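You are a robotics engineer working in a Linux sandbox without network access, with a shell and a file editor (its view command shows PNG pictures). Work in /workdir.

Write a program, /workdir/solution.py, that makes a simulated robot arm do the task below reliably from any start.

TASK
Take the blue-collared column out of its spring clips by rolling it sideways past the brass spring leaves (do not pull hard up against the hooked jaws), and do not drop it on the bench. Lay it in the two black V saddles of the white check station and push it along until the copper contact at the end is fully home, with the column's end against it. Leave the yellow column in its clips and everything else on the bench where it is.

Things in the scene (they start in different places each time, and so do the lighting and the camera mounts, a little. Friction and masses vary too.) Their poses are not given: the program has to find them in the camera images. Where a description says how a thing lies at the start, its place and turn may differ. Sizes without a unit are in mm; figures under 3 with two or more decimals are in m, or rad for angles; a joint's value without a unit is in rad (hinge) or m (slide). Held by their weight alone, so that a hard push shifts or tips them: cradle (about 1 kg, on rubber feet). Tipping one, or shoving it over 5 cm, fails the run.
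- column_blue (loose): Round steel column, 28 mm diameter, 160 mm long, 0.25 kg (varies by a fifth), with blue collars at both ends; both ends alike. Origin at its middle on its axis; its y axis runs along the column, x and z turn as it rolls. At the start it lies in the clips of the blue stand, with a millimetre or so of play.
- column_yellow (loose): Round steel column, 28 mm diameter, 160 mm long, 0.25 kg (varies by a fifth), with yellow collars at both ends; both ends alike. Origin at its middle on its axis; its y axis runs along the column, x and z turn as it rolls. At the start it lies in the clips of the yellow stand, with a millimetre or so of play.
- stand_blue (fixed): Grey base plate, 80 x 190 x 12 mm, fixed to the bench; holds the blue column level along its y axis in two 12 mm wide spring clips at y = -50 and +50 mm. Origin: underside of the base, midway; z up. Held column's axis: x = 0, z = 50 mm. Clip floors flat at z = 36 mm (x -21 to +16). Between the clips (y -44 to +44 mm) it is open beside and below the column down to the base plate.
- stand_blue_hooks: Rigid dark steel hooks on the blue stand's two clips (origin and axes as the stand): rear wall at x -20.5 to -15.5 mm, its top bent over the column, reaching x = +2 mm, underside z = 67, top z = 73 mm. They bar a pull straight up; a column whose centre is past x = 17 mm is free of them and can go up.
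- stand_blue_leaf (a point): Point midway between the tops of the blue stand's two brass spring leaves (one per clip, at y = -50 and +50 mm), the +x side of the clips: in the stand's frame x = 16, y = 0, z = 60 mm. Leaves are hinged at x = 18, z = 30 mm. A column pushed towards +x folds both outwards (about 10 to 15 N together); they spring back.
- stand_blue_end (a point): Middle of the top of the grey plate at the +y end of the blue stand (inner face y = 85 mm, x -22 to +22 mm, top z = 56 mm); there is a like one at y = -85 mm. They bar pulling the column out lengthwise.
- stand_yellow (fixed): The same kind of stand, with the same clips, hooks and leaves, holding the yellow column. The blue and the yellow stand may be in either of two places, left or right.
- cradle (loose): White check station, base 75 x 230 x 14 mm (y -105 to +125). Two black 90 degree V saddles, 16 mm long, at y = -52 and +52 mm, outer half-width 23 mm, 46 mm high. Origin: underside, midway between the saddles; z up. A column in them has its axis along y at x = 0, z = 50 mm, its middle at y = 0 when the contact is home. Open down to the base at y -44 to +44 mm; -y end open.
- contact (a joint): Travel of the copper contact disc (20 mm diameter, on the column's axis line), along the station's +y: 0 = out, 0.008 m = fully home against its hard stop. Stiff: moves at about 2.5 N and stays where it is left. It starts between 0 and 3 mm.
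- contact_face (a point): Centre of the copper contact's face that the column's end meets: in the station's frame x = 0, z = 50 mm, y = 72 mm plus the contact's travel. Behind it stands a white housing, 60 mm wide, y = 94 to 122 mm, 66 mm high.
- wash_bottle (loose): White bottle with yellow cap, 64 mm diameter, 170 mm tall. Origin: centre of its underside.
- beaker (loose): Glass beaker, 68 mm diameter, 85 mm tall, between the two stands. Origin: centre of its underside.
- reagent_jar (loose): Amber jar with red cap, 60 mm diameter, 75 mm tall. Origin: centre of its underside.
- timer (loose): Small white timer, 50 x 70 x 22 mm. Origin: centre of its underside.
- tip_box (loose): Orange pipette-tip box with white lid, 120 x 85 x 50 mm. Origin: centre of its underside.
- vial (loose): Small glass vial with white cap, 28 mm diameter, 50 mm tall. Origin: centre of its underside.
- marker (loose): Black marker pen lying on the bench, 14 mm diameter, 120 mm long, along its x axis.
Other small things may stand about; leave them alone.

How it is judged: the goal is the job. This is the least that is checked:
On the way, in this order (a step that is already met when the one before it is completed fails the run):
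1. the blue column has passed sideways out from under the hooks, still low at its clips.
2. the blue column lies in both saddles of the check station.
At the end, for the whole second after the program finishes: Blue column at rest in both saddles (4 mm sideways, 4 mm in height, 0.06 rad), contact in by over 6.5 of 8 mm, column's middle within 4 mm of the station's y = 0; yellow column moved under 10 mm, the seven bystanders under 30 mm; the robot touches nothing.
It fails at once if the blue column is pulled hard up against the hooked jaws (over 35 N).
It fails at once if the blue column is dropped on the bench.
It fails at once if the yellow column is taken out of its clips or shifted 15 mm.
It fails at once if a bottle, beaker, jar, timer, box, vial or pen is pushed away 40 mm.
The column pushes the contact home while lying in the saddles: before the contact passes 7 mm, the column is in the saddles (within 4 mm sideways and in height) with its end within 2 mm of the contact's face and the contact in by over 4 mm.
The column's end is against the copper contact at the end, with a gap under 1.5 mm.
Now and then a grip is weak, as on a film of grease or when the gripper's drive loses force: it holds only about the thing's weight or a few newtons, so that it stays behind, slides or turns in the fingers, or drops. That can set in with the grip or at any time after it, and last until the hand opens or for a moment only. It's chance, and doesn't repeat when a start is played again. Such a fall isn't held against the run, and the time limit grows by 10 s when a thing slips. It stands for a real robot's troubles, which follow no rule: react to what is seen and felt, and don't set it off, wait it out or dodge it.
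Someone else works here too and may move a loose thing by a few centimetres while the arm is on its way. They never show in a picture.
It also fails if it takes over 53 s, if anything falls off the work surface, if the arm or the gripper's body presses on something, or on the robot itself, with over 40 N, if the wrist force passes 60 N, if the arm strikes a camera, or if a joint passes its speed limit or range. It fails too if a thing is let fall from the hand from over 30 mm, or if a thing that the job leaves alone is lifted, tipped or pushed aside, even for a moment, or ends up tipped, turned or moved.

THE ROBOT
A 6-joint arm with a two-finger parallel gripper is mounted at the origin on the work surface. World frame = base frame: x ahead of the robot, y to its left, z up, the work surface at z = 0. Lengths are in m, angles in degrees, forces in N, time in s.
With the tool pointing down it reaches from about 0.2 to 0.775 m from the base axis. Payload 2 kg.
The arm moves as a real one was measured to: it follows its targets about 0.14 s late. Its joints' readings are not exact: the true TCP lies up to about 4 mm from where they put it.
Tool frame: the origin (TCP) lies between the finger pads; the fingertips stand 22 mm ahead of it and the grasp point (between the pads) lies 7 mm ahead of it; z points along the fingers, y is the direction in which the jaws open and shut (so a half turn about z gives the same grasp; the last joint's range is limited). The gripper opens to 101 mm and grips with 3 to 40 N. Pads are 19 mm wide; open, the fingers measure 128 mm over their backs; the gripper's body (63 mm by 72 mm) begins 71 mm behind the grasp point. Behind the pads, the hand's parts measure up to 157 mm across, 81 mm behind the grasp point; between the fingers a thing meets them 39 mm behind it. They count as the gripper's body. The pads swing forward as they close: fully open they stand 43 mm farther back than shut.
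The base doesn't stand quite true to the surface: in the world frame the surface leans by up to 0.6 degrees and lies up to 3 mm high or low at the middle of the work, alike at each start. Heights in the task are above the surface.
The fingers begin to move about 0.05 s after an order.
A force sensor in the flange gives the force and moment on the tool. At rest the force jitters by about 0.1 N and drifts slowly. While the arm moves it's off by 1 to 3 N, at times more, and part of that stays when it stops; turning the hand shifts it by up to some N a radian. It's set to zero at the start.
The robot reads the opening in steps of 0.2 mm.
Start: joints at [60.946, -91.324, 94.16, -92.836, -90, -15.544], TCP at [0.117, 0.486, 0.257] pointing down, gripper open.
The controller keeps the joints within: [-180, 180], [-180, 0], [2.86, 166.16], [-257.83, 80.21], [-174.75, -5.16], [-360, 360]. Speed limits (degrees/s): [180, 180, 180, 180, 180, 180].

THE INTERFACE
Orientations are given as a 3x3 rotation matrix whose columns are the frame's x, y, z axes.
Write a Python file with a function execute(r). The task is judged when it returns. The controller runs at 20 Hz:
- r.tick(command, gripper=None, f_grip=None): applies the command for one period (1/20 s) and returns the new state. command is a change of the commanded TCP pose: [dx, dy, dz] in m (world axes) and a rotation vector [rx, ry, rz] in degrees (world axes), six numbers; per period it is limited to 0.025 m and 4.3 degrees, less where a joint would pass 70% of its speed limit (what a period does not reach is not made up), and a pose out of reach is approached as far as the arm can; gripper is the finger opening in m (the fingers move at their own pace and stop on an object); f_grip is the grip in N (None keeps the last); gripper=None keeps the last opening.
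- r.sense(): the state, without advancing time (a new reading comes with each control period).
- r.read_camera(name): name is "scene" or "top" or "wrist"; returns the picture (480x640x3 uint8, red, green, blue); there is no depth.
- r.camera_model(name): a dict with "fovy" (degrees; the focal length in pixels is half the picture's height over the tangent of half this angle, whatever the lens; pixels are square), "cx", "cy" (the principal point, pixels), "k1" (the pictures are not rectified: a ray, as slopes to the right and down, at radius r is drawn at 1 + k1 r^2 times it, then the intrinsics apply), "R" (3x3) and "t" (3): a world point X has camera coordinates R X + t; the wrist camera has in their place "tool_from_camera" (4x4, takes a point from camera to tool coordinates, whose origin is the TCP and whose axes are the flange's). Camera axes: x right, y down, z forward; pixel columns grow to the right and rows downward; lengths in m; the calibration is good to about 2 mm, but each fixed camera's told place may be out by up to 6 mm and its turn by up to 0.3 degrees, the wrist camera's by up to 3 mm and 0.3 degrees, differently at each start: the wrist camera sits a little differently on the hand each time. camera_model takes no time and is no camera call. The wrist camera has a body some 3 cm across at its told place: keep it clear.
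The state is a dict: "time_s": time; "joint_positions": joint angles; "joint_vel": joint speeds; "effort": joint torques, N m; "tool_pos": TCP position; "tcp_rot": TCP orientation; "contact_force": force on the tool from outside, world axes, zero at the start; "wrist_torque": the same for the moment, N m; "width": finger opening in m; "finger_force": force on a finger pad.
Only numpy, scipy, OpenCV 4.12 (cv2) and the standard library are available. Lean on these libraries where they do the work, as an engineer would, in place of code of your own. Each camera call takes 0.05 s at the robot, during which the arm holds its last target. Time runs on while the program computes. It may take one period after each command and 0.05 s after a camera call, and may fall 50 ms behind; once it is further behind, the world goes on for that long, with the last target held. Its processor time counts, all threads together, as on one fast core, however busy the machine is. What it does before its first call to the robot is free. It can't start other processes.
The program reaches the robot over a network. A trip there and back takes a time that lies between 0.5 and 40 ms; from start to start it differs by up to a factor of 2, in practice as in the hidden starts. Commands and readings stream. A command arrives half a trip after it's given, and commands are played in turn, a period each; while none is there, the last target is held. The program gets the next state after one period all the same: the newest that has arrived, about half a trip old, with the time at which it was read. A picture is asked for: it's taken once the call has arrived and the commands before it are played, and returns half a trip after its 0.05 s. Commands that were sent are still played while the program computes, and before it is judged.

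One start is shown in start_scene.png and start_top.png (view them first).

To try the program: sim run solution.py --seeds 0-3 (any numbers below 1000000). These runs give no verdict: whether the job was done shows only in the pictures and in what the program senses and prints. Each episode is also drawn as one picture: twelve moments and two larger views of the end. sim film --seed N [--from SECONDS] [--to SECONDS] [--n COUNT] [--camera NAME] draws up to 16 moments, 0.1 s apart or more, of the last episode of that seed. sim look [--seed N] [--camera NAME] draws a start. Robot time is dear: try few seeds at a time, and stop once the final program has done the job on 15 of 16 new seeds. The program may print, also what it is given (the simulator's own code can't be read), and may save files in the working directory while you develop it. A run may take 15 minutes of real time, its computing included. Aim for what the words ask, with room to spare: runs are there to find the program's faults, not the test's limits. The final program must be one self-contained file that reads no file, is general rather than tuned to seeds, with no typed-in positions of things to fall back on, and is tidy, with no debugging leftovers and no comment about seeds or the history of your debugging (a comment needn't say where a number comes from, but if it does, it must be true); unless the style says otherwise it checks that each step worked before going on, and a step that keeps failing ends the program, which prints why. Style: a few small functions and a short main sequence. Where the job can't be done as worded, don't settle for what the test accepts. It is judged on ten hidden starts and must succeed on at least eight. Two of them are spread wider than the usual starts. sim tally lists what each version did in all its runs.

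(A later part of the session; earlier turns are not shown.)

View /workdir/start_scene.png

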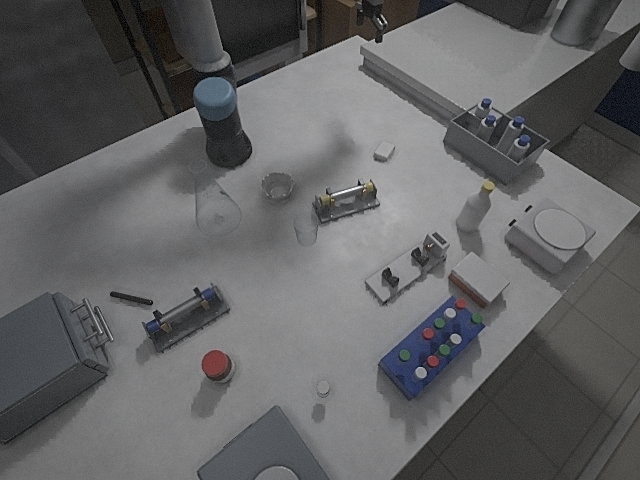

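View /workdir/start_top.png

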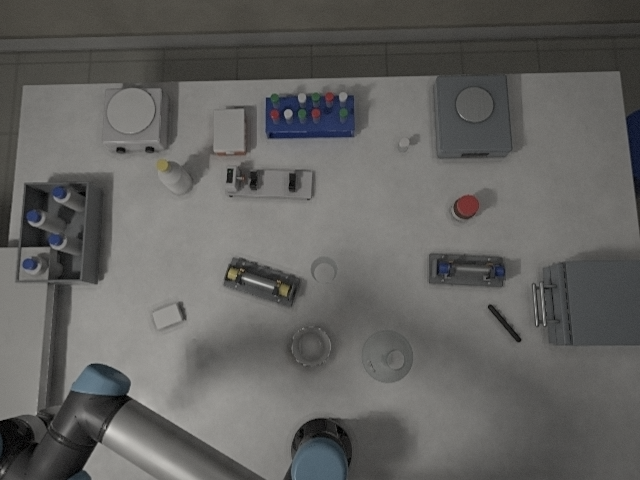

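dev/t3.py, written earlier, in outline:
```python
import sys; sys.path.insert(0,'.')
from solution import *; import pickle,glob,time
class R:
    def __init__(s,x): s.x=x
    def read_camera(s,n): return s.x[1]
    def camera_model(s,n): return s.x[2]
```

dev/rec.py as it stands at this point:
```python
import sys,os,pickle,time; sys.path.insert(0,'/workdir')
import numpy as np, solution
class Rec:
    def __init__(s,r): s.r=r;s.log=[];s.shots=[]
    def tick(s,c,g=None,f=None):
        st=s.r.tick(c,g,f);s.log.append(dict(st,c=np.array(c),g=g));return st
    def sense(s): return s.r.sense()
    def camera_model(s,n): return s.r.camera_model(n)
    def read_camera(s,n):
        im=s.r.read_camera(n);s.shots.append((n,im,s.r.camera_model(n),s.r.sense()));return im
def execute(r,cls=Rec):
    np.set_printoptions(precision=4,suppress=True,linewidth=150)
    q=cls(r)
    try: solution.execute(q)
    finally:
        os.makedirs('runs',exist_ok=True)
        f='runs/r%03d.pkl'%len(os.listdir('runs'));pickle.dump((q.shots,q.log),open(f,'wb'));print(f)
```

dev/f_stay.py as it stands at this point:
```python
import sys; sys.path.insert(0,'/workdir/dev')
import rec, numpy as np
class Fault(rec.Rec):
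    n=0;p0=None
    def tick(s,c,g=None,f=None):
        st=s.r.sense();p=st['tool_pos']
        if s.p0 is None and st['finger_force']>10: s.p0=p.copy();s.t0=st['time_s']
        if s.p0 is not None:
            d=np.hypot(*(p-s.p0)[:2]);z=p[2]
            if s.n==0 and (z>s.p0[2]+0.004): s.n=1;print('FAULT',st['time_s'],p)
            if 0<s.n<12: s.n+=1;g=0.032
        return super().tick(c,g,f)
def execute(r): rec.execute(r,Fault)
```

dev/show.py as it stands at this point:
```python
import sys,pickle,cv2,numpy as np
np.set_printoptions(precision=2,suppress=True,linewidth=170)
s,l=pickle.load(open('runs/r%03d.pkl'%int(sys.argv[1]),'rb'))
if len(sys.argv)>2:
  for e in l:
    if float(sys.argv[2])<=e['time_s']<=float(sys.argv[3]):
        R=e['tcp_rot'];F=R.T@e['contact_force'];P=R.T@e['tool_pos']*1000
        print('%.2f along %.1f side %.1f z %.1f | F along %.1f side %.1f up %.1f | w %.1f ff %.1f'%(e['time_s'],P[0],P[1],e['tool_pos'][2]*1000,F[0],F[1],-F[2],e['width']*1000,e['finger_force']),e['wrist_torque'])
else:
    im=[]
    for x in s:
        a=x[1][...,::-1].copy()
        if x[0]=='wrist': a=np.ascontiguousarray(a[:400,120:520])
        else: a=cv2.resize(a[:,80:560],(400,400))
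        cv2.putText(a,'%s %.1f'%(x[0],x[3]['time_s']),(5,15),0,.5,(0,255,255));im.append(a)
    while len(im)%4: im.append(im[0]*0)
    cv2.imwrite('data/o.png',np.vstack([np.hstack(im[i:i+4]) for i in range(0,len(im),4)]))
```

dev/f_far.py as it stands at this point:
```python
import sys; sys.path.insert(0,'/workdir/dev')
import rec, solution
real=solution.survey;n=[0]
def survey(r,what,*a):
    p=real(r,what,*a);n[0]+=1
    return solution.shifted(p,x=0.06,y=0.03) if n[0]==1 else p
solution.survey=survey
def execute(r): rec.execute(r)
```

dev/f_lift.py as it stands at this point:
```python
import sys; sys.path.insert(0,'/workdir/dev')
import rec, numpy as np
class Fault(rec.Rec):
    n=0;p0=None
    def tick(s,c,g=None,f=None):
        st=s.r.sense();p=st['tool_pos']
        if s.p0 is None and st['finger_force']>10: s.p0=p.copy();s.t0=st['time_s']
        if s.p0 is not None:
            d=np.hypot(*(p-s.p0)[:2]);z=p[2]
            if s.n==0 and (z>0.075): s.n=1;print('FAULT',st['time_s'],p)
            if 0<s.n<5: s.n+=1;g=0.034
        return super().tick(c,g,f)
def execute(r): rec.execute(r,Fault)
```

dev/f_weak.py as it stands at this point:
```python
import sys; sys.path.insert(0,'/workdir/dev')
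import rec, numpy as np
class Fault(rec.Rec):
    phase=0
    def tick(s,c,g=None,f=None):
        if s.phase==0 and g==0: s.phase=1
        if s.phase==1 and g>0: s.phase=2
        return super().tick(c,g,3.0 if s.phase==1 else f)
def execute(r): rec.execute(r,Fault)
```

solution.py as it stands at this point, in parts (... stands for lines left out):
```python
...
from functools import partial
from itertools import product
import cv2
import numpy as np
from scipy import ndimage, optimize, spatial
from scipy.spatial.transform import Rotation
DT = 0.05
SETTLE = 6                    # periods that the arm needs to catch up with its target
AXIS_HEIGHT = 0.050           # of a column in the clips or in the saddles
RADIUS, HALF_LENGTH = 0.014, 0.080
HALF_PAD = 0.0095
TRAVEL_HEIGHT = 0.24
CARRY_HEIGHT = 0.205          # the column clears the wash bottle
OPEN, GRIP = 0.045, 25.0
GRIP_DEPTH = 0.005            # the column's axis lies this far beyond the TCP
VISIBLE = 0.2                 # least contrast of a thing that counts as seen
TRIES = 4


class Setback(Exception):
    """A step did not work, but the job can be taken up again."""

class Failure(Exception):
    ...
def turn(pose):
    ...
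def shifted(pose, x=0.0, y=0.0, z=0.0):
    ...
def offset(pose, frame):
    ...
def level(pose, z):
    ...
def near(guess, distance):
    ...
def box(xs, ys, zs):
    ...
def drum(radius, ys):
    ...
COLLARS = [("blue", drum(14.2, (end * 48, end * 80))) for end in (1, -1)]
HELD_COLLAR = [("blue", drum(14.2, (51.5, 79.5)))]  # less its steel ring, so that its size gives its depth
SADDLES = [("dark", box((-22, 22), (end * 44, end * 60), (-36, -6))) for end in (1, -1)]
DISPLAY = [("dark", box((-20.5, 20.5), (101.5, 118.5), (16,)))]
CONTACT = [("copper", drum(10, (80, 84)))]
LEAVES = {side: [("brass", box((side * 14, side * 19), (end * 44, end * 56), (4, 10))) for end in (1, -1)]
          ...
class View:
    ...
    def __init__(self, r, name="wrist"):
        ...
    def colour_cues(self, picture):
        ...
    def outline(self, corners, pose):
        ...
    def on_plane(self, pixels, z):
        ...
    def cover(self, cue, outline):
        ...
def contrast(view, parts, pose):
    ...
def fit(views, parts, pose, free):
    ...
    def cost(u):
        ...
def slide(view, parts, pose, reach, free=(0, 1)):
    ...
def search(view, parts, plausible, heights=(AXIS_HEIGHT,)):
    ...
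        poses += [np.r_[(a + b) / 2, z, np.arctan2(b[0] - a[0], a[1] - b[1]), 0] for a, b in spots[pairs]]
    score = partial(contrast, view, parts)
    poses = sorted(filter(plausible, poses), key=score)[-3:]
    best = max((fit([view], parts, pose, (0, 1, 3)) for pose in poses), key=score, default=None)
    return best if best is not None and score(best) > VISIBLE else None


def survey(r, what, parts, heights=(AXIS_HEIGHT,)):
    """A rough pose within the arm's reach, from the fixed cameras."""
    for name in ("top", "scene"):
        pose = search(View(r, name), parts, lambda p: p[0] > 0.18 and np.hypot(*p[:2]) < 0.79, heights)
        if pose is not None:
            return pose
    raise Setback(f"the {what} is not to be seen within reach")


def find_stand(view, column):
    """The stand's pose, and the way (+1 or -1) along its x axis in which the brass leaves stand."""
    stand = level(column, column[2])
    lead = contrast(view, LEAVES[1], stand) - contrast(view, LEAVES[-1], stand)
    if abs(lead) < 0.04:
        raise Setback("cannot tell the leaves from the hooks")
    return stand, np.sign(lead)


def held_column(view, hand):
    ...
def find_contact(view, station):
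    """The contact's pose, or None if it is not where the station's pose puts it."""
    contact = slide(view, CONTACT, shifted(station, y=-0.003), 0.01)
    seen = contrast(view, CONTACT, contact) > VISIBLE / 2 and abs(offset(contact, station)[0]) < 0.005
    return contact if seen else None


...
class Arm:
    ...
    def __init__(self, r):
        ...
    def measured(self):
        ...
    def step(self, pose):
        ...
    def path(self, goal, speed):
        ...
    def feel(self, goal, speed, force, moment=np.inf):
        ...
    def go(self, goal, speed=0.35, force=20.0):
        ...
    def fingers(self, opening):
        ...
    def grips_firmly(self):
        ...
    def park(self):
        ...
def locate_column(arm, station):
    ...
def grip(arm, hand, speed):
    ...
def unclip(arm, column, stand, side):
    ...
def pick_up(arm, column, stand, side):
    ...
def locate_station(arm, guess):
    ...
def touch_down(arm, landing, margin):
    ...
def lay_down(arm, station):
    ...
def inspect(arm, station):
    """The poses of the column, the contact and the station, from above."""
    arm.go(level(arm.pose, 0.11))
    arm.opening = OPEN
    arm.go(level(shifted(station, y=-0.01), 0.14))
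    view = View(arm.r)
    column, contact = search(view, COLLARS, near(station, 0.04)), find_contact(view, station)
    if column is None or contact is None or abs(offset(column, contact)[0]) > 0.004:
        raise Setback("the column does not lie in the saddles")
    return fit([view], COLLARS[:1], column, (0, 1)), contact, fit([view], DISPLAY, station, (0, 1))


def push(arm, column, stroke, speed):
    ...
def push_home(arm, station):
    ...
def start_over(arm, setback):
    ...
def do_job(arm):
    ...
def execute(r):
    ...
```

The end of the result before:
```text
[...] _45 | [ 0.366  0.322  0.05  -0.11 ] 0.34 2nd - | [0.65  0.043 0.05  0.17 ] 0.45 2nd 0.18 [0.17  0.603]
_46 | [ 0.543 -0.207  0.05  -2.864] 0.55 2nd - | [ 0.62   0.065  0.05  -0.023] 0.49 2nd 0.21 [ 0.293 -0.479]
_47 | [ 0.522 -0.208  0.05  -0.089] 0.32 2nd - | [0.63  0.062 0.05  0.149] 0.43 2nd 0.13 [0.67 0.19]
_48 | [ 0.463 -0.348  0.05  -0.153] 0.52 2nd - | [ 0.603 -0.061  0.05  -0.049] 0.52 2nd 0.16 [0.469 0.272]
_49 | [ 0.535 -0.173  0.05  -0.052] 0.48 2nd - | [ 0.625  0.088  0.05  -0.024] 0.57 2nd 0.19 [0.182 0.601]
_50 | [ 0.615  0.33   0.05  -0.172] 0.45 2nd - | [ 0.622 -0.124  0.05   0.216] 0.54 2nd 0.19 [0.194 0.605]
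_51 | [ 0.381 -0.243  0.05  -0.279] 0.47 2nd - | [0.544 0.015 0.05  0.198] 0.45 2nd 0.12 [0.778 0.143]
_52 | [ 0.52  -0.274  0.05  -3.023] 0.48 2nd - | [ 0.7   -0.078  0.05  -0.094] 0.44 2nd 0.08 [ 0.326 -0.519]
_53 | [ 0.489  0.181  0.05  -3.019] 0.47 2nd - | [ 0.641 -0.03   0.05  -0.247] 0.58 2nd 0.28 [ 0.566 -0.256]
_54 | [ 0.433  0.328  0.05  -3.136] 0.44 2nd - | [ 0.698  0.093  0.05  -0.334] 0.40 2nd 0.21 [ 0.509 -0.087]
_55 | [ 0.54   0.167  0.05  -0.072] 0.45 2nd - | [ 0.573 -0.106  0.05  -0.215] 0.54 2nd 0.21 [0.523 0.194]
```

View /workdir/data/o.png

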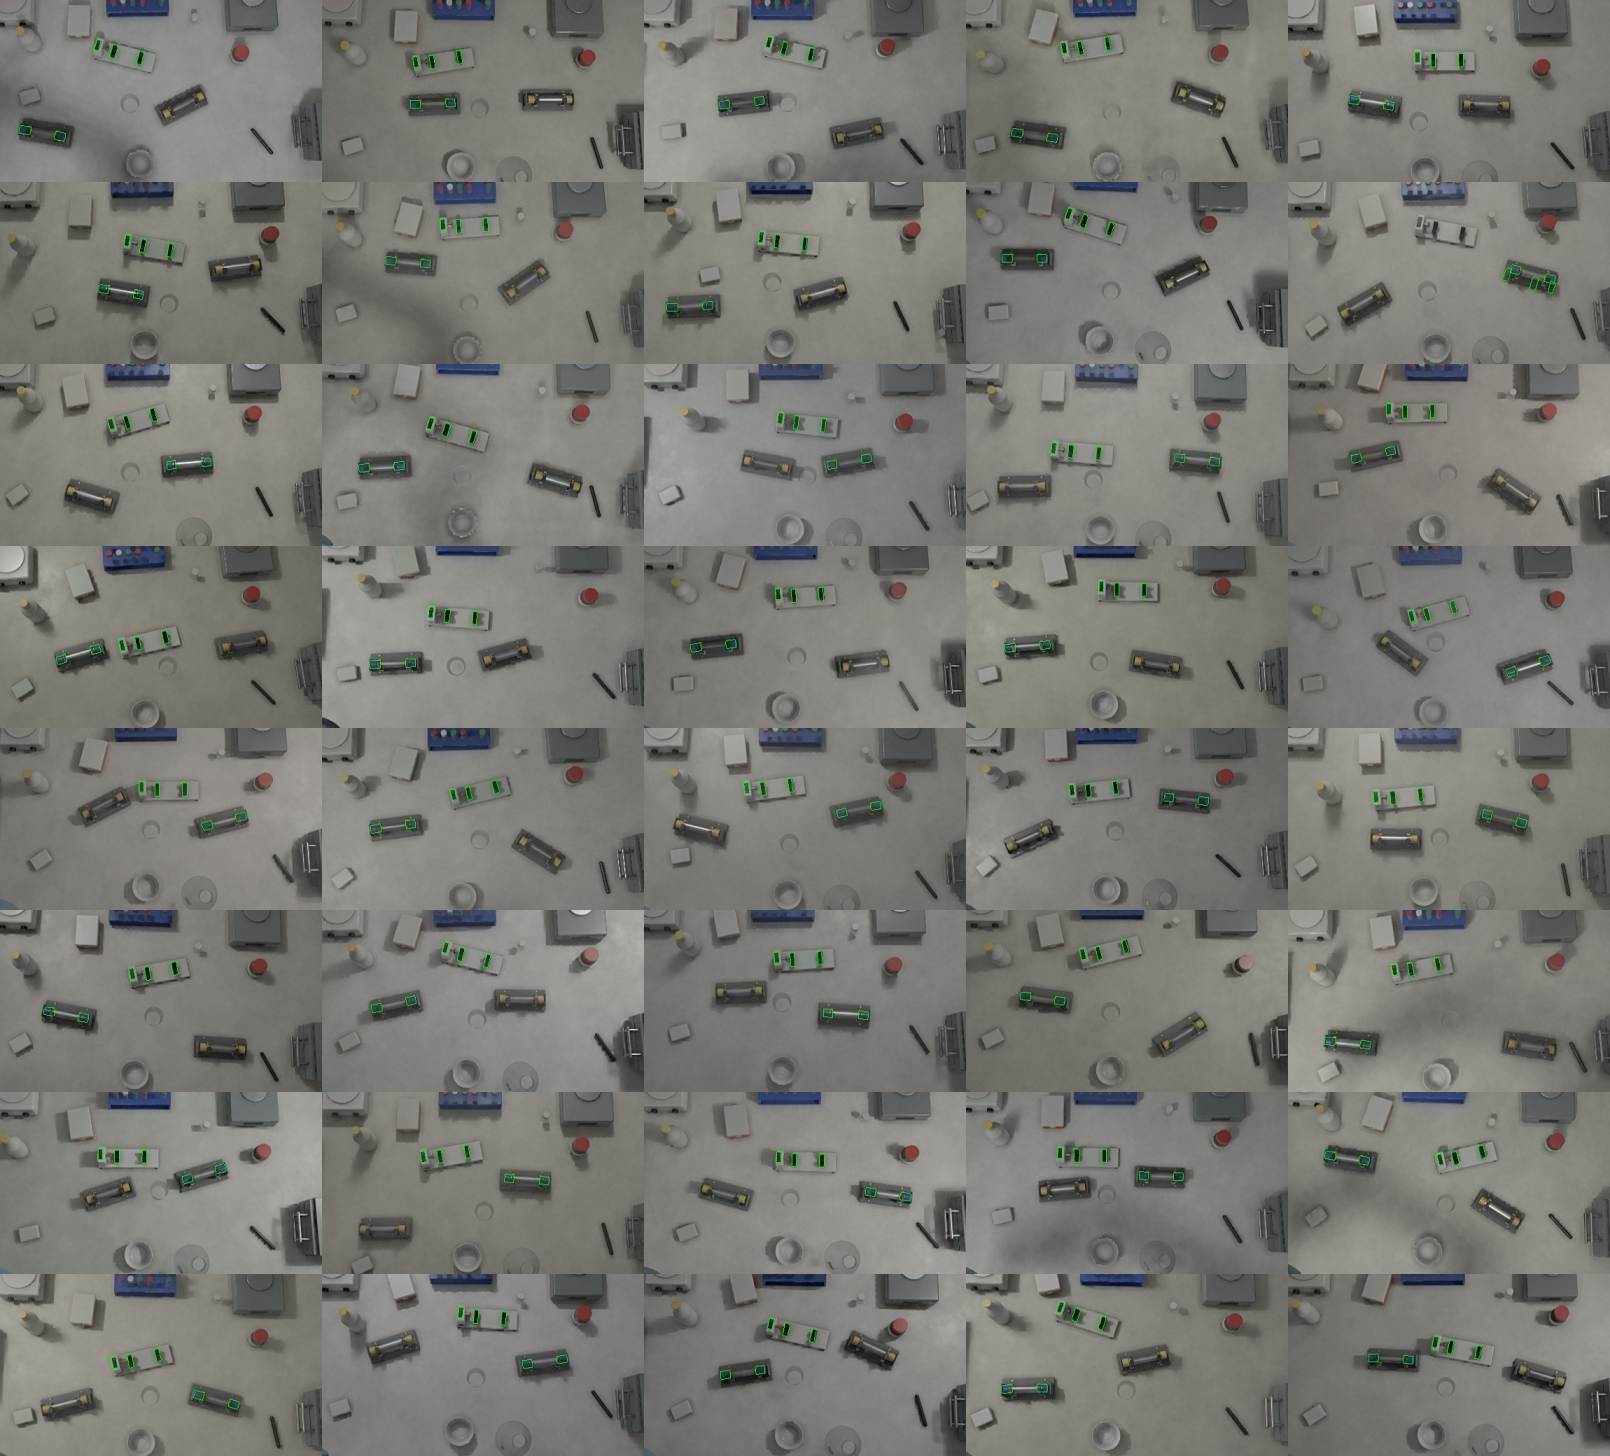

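```bash
cd /workdir; sim look --seed 209 --camera scene;  sim look --seed 219 --camera scene; python3 - <<'E'
import sys; sys.path.insert(0,'dev')
from t3 import *
s,l=pickle.load(open('data/p1_5.pkl','rb'))
rows=[]
for i in (25,35,38,28):
    im=cv2.imread('pics/look_%d.png'%i); v=V(('top',im[...,::-1].copy(),s[0][2],s[0][3]))
    c=lambda a:cv2.resize(a[145:235,240:400],None,fx=4,fy=4,interpolation=cv2.INTER_CUBIC)
    rows.append(np.hstack([c(im)]+[c(cv2.cvtColor(np.uint8(v.cues[k]*255),cv2.COLOR_GRAY2BGR)) for k in('dark',)]))
cv2.imwrite('data/o.png',np.vstack(rows))
E
```

View /workdir/data/o.png

```text
picture: /workdir/pics/look_56.png
picture: /workdir/pics/look_57.png
```

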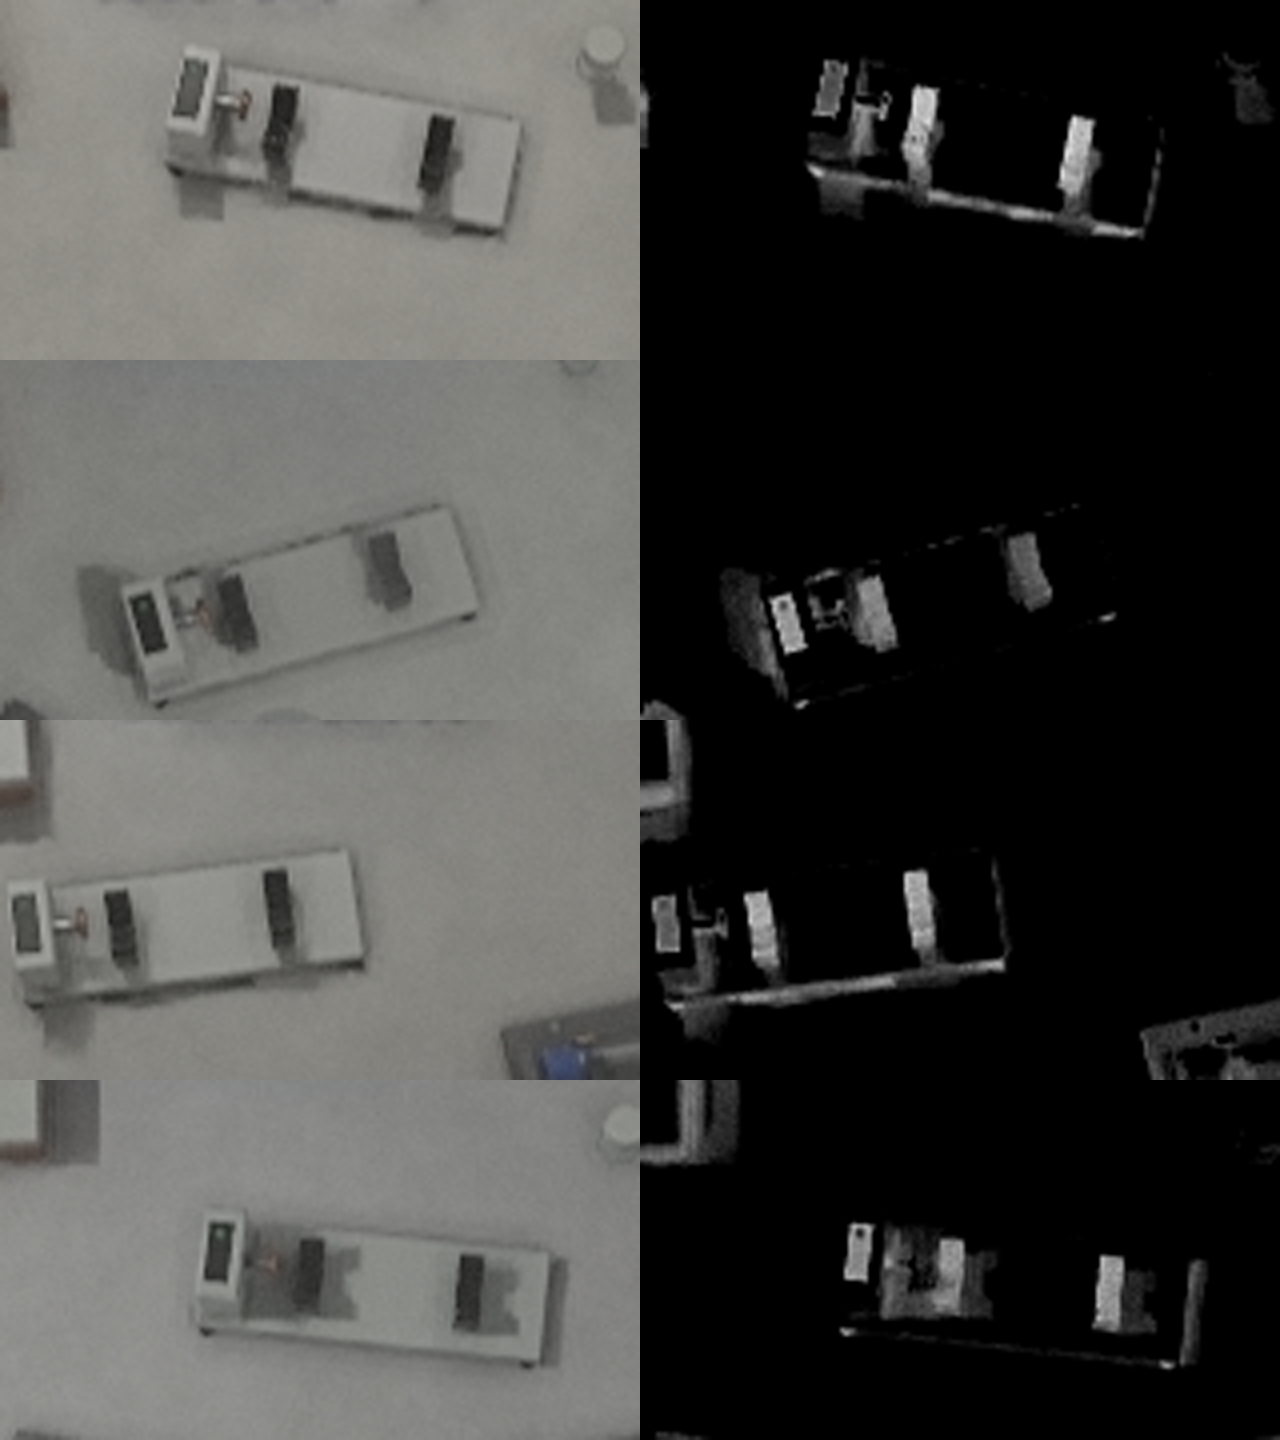

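```bash
cd /workdir; python3 - <<'E'
s=open('solution.py').read()
def rep(a,b,n=1):
    global s
    assert s.count(a)==n,a
    s=s.replace(a,b)
a=s.index('def survey');b=s.index('def find_stand')
s=s[:a]+'''def survey(r, what, parts, heights=(AXIS_HEIGHT,)):
    """A rough pose within the arm's reach. Both fixed cameras vote, as glare can mislead either."""
    views = [View(r, "top"), View(r, "scene")]
    poses = [search(view, parts, lambda p: p[0] > 0.18 and np.hypot(*p[:2]) < 0.79, heights) for view in views]
    poses = [pose for pose in poses if pose is not None]
    if not poses:
        raise Setback(f"the {what} is not to be seen within reach")
    if near(poses[0], 0.03)(poses[-1]):
        return poses[0]
    return max(poses, key=lambda pose: sum(contrast(view, parts, fit([view], parts, pose, (0, 1))) for view in views))


'''+s[b:]
rep('VISIBLE = 0.2 ','VISIBLE = 0.15')
rep('> VISIBLE / 2 and','> VISIBLE and')
rep('''    return fit([view], COLLARS[:1], column, (0, 1)), contact, fit([view], DISPLAY, station, (0, 1))
''','''    housing = fit([view], DISPLAY, station, (0, 1))
    if contrast(view, DISPLAY, housing) > VISIBLE:
        station = housing
    return fit([view], COLLARS[:1], column, (0, 1)), contact, station
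''')
open('solution.py','w').write(s)
E
cat > dev/t10.py <<'E'
import sys; sys.path.insert(0,'dev')
from t3 import *
np.set_printoptions(precision=2)
for f in sorted(glob.glob('runs/*.pkl'))[int(sys.argv[1]):]:
    s,l=pickle.load(open(f,'rb'));o=f
    w=[x for x in s if x[0]=='wrist']
    v=V(w[1]);c=search(v,COLLARS,lambda p:np.cos(p[3])>0);o+=' collar %.2f brass %.2f %.2f'%(contrast(v,COLLARS,c),contrast(v,LEAVES[1],c),contrast(v,LEAVES[-1],c))
    x=[x for x in w if x[3]['width']<.03 and x[3]['tool_pos'][2]>.16]
    if x:
        x=x[-1];v=V(x);al=x[3]['tcp_rot'][:,0];h=np.r_[x[3]['tool_pos'],np.arctan2(-al[0],al[1]),0];st=search(v,SADDLES,near(shifted(h,.06,.03),.07));o+=' saddles %.2f held %.2f'%(contrast(v,SADDLES,st),contrast(v,HELD_COLLAR,held_column(v,h)))
    v=V(w[-1]);c=search(v,COLLARS,lambda p:np.cos(p[3])>0);ct=slide(v,CONTACT,c,.01);d=slide(v,DISPLAY,c,.01)
    print(o,'end collar %.2f copper %.2f display %.2f'%(contrast(v,COLLARS,c),contrast(v,CONTACT,ct),contrast(v,DISPLAY,d)))
E
sed 's/if 0<s.n<5: s.n+=1;g=0.034/if 0<s.n<22: s.n+=1;g=0.04/; s/z>0.075/z>s.p0[2]+0.012/' dev/f_lift.py > dev/f_stay.py
cat > dev/f_far.py <<'E'
import sys; sys.path.insert(0,'/workdir/dev')
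import rec, solution
real=solution.search;n=[0]
def search(v,parts,*a):
    if parts is solution.SADDLES:
        n[0]+=1
        if n[0]==1: print('FAULT station not found');return None
    return real(v,parts,*a)
solution.search=search
def execute(r): rec.execute(r)
E
sed -i 's/if s.phase==0 and g==0: s.phase=1/if s.phase==0 and g==0: s.n=getattr(s,"n",0)+1;s.phase=int(s.n>12)/' dev/f_weak.py
sim run dev/f_weak.py --seeds 209; sim run dev/f_stay.py --seeds 219; sim run dev/f_far.py --seeds 222; python3 dev/t10.py 0
```

```text
seed 209: ran (42.41 s, 0.92 s of it while the program computed)
  peaks (forces smoothed over 0.04 s; joint_speed as a share of its limit): {'wrist_N': 14.52, 'joint_speed': 0.39}
  printed:
    Setback: the column did not come out of the clips.
    Seen: the contact 6.9 mm from home, the column 5.7 mm from it.
    Seen: the contact 0.0 mm from home, the column 0.4 mm from it.
    Done: the column lies in the saddles and the contact is home.
    runs/r019.pkl
seed 209 drawn, picture: /workdir/pics/film_23_209.png
1 run
seed 219: ran (22.13 s, 0.59 s of it while the program computed)
  peaks (forces smoothed over 0.04 s; joint_speed as a share of its limit): {'wrist_N': 13.5, 'joint_speed': 0.5}
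  printed:
    FAULT 9.55 [ 0.4267 -0.3108  0.0687]
    Setback: the column slipped out of the fingers.
    Setback: the blue column is not to be seen within reach.
    Setback: the blue column is not to be seen within reach.
    Setback: the blue column is not to be seen within reach.
    Stopped: too many setbacks.
    runs/r020.pkl
seed 219 drawn, picture: /workdir/pics/film_24_219.png
1 run
seed 222: ran (39.15 s, 1.07 s of it while the program computed)
  peaks (forces smoothed over 0.04 s; joint_speed as a share of its limit): {'wrist_N': 13.49, 'joint_speed': 0.39}; upsets: ['cradle was moved 31 mm at 20.3 s']
  printed:
    FAULT station not found
    Seen: the contact 7.1 mm from home, the column 5.9 mm from it.
    Seen: the contact 0.0 mm from home, the column 0.5 mm from it.
    Done: the column lies in the saddles and the contact is home.
    runs/r021.pkl
seed 222 drawn, picture: /workdir/pics/film_25_222.png
1 run
runs/r000.pkl collar 0.41 brass 0.29 -0.00 saddles 0.57 held 0.82 end collar 0.59 copper 0.63 display 0.55
runs/r001.pkl collar 0.46 brass 0.37 -0.00 saddles 0.54 held 0.83 end collar 0.58 copper 0.59 display 0.61
runs/r002.pkl collar 0.45 brass 0.28 0.00 saddles 0.42 held 0.77 end collar 0.60 copper 0.45 display 0.45
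runs/r003.pkl collar 0.46 brass 0.29 -0.00 saddles 0.55 held 0.81 end collar 0.55 copper 0.60 display 0.63
runs/r004.pkl collar 0.39 brass 0.32 -0.00 saddles 0.48 held 0.77 end collar 0.56 copper 0.51 display 0.50
runs/r005.pkl collar 0.49 brass 0.37 -0.00 saddles 0.60 held 0.83 end collar 0.57 copper 0.58 display 0.54
runs/r006.pkl collar 0.39 brass 0.36 -0.00 saddles 0.47 held 0.76 end collar 0.55 copper 0.52 display 0.49
runs/r007.pkl collar 0.49 brass 0.36 -0.00 saddles 0.59 held 0.83 end collar 0.57 copper 0.56 display 0.54
runs/r008.pkl collar 0.49 brass 0.26 -0.00 saddles 0.58 held 0.84 end collar 0.59 copper 0.59 display 0.58
runs/r009.pkl collar 0.38 brass 0.35 0.00 saddles 0.57 held 0.78 end collar 0.54 copper 0.58 display 0.51
runs/r010.pkl collar 0.37 brass 0.39 0.00 saddles 0.51 held 0.81 end collar 0.56 copper 0.61 display 0.52
runs/r011.pkl collar 0.42 brass 0.28 0.00 saddles 0.43 held 0.76 end collar 0.49 copper 0.41 display 0.45
runs/r012.pkl collar 0.47 brass 0.35 0.00 saddles 0.58 held 0.84 end collar 0.60 copper 0.61 display 0.54
runs/r013.pkl collar 0.40 brass 0.39 0.00 saddles 0.56 held 0.83 end collar 0.59 copper 0.62 display 0.56
runs/r014.pkl collar 0.44 brass 0.34 -0.00 saddles 0.62 held 0.83 end collar 0.53 copper 0.63 display 0.57
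runs/r015.pkl collar 0.44 brass 0.30 -0.00 saddles 0.50 held 0.81 end collar 0.53 copper 0.56 display 0.51
runs/r016.pkl collar 0.39 brass 0.25 -0.00 saddles 0.43 held 0.76 end collar 0.48 copper 0.37 display 0.46
runs/r017.pkl collar 0.35 brass 0.24 -0.00 saddles 0.50 held 0.81 end collar 0.45 copper 0.44 display 0.49
runs/r018.pkl collar 0.41 brass 0.30 0.00 saddles 0.45 held 0.78 end collar 0.45 copper 0.49 display 0.54
runs/r019.pkl collar 0.46 brass 0.25 -0.00 saddles 0.60 held 0.85 end collar 0.57 copper 0.59 display 0.59
Traceback (most recent call last):
  File "/workdir/dev/t10.py", line 11, in <module>
    v=V(w[-1]);c=search(v,COLLARS,lambda p:np.cos(p[3])>0);ct=slide(v,CONTACT,c,.01);d=slide(v,DISPLAY,c,.01)
                                                              ~~~~~^^^^^^^^^^^^^^^^^
  File "/workdir/solution.py", line 160, in slide
    starts = [shifted(pose, y=y) for y in np.arange(-reach, reach, 0.002)]
              ~~~~~~~^^^^^^^^^^^
  File "/workdir/solution.py", line 44, in shifted
    return np.r_[pose[:3] + turn(pose).apply([x, y, z]), pose[3:]]
                 ~~~~^^^^
TypeError: 'NoneType' object is not subscriptable
```

```bash
cd /workdir; python3 - <<'E'
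import sys; sys.path.insert(0,'dev')
from t3 import *
s,l=pickle.load(open('runs/r020.pkl','rb'))
print([(x[0],round(x[3]['time_s'],1)) for x in s])
cv2.imwrite('data/o.png',np.hstack([x[1][...,::-1] for x in s[-2:]]))
E
```

View /workdir/data/o.png

```bash
cd /workdir; sim film --seed 219 --from 9.3 --to 13 --n 12 --camera wrist
```

```text
[('top', 0.1), ('scene', 0.1), ('top', 0.6), ('scene', 0.6), ('wrist', 4.0), ('wrist', 5.1), ('wrist', 9.1), ('top', 15.4), ('scene', 15.5), ('top', 17.2), ('scene', 17.3), ('top', 19.1), ('scene', 19.1)]
```

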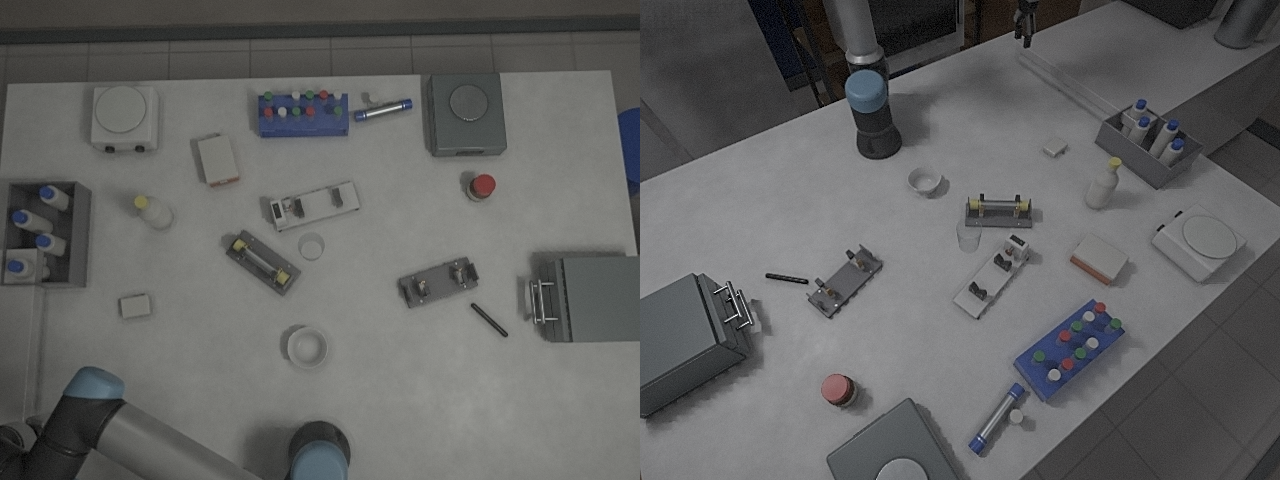

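```text
picture: /workdir/pics/part_0_219.png
```

View /workdir/pics/part_0_219.png

```bash
cd /workdir; python3 dev/show.py 20 9.2 11.2
```

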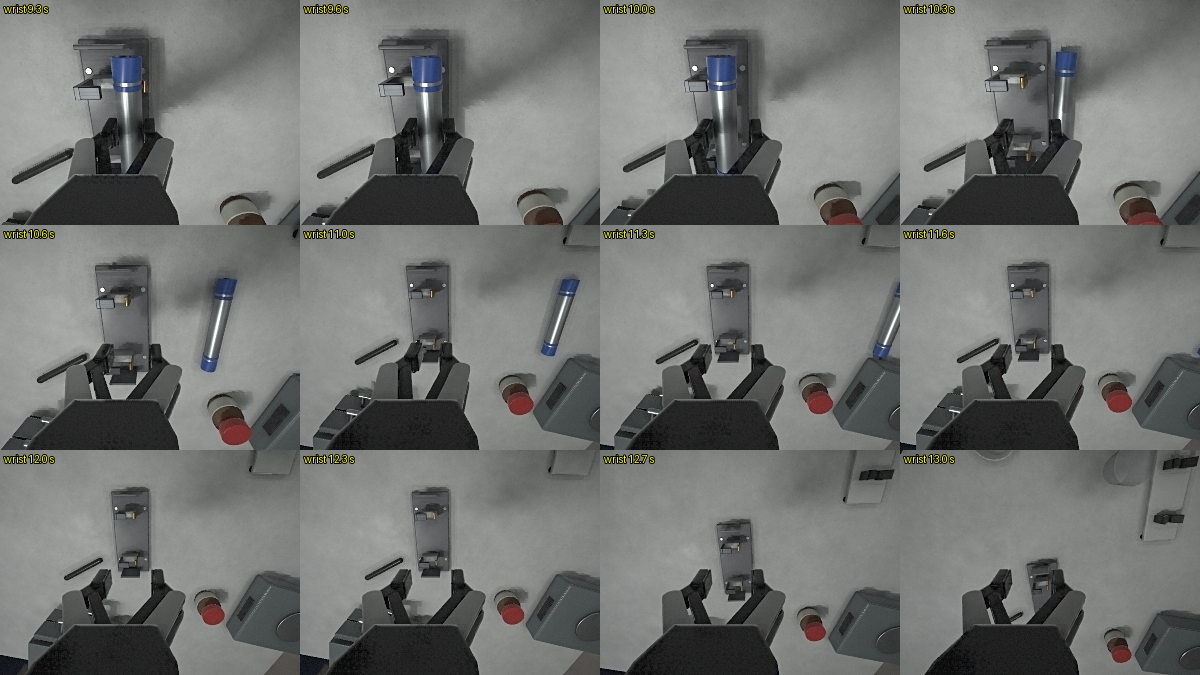

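```text
9.20 along -415.9 side 325.4 z 57.3 | F along -1.0 side -10.4 up 7.5 | w 27.0 ff 22.6 [-0.97  2.87 -0.02]
9.25 along -415.9 side 325.4 z 58.0 | F along -1.6 side -9.1 up 5.9 | w 27.0 ff 22.5 [-0.94  2.59 -0.01]
9.30 along -415.8 side 325.5 z 59.2 | F along -1.1 side -8.4 up 3.8 | w 27.0 ff 22.3 [-0.83  2.36 -0.01]
9.35 along -415.7 side 325.5 z 60.9 | F along -2.1 side -8.9 up -1.6 | w 26.8 ff 22.8 [-1.03  2.48 -0.02]
9.40 along -415.3 side 325.3 z 62.4 | F along -0.4 side -8.0 up -2.1 | w 26.8 ff 22.8 [-0.71  2.3  -0.01]
9.45 along -415.3 side 325.4 z 64.4 | F along -0.6 side -7.4 up -1.4 | w 26.8 ff 22.8 [-0.59  2.01 -0.01]
9.50 along -415.3 side 325.5 z 66.5 | F along -0.3 side -6.4 up -1.4 | w 26.8 ff 22.9 [-0.52  1.74 -0.01]
9.55 along -415.4 side 325.6 z 68.7 | F along -0.4 side -5.1 up -0.2 | w 26.8 ff 22.9 [-0.44  1.51 -0.01]
9.60 along -415.4 side 325.7 z 70.9 | F along -0.8 side -4.4 up -0.4 | w 26.8 ff 22.9 [-0.39  1.31 -0.01]
9.65 along -415.4 side 325.8 z 73.1 | F along 0.1 side -2.3 up 0.7 | w 31.0 ff 1.5 [-0.03  0.82  0.  ]
9.70 along -415.5 side 325.9 z 75.3 | F along -1.1 side -2.2 up 0.6 | w 37.2 ff 1.3 [-0.09  0.65  0.01]
9.75 along -415.5 side 325.9 z 77.4 | F along -1.5 side -2.7 up -0.3 | w 40.0 ff 1.3 [-0.17  0.81  0.  ]
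9.80 along -415.5 side 325.9 z 79.6 | F along -0.6 side -2.6 up 0.4 | w 40.0 ff 1.2 [-0.15  0.73 -0.  ]
9.85 along -415.5 side 325.9 z 81.7 | F along 0.2 side -2.7 up 0.5 | w 40.0 ff 1.1 [-0.13  0.7  -0.  ]
9.90 along -415.6 side 326.0 z 83.7 | F along -0.4 side -2.5 up 0.5 | w 40.0 ff 1.0 [-0.09  0.68 -0.  ]
9.95 along -415.6 side 326.0 z 85.2 | F along -0.4 side -3.1 up 1.2 | w 40.0 ff 1.0 [-0.05  0.67 -0.  ]
10.00 along -415.6 side 326.0 z 86.0 | F along -0.6 side -2.7 up 1.2 | w 40.0 ff 0.9 [-0.11  0.62 -0.  ]
10.05 along -415.6 side 326.0 z 86.4 | F along -0.4 side -2.1 up 0.7 | w 40.0 ff 0.6 [-0.06  0.43 -0.01]
10.10 along -415.6 side 326.1 z 86.6 | F along -0.7 side -0.5 up 0.0 | w 40.0 ff 0.0 [ 0.01 -0.    0.01]
10.15 along -415.6 side 326.2 z 86.7 | F along -1.1 side -0.4 up 0.1 | w 40.0 ff 0.0 [ 0.   -0.01 -0.  ]
10.20 along -415.6 side 326.2 z 86.8 | F along -1.0 side -0.5 up -0.2 | w 40.0 ff 0.0 [0. 0. 0.]
10.25 along -415.4 side 326.1 z 87.0 | F along -0.9 side -0.2 up -0.5 | w 40.0 ff 0.0 [-0.01 -0.01 -0.  ]
10.30 along -415.4 side 326.1 z 88.1 | F along -1.1 side 0.1 up -0.9 | w 40.0 ff 0.0 [-0.  0.  0.]
10.35 along -415.3 side 326.1 z 90.4 | F along -1.5 side -0.2 up -0.3 | w 40.0 ff 0.0 [ 0.   -0.01  0.  ]
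10.40 along -415.3 side 326.1 z 94.1 | F along -0.1 side 0.2 up -0.2 | w 40.0 ff 0.0 [-0.01  0.01  0.  ]
10.45 along -415.3 side 326.1 z 99.4 | F along -0.5 side -0.8 up -0.6 | w 40.0 ff 0.0 [0.   0.   0.01]
10.50 along -415.3 side 326.1 z 106.3 | F along -0.5 side -1.1 up -0.4 | w 40.0 ff 0.0 [ 0.01  0.   -0.01]
10.55 along -415.4 side 326.1 z 114.5 | F along -0.3 side -0.9 up -0.6 | w 40.0 ff 0.0 [ 0.   -0.01  0.  ]
10.60 along -415.6 side 326.2 z 123.6 | F along -0.7 side -1.2 up -0.8 | w 40.0 ff 0.0 [0. 0. 0.]
10.65 along -415.7 side 326.3 z 133.1 | F along -1.4 side 0.2 up 0.3 | w 40.0 ff 0.0 [-0.01 -0.   -0.  ]
10.70 along -415.8 side 326.3 z 142.7 | F along -0.8 side -0.0 up -0.5 | w 36.0 ff 0.0 [-0. -0.  0.]
10.75 along -415.8 side 326.3 z 152.5 | F along 0.0 side -1.7 up -0.9 | w 29.6 ff 0.0 [-0.01 -0.   -0.  ]
10.80 along -415.8 side 326.3 z 162.3 | F along 0.1 side -2.1 up -0.5 | w 23.4 ff 0.0 [-0.  0.  0.]
10.85 along -415.9 side 326.3 z 171.9 | F along -0.9 side -1.4 up 0.6 | w 17.0 ff 0.0 [ 0.01 -0.   -0.  ]
10.90 along -416.0 side 326.4 z 180.6 | F along -0.1 side 0.1 up 0.9 | w 10.6 ff 0.0 [0. 0. 0.]
10.95 along -416.2 side 326.5 z 187.4 | F along -0.5 side -0.5 up 1.0 | w 13.6 ff 0.0 [-0.01 -0.01 -0.01]
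11.00 along -416.2 side 326.5 z 191.4 | F along -0.8 side -0.7 up 1.2 | w 19.8 ff 0.0 [ 0.01  0.   -0.  ]
11.05 along -416.0 side 326.4 z 193.3 | F along -1.1 side -0.4 up 0.3 | w 26.2 ff 0.0 [ 0.01  0.01 -0.  ]
11.10 along -415.8 side 326.3 z 194.3 | F along -0.7 side -0.6 up 0.5 | w 32.6 ff 0.0 [0.01 0.   0.01]
11.15 along -415.7 side 326.2 z 194.7 | F along -0.7 side -0.5 up -0.0 | w 39.0 ff 0.0 [0.   0.01 0.  ]
11.20 along -415.6 side 326.2 z 195.0 | F along -1.0 side -0.5 up 0.2 | w 44.4 ff 0.0 [-0.   -0.   -0.01]
```

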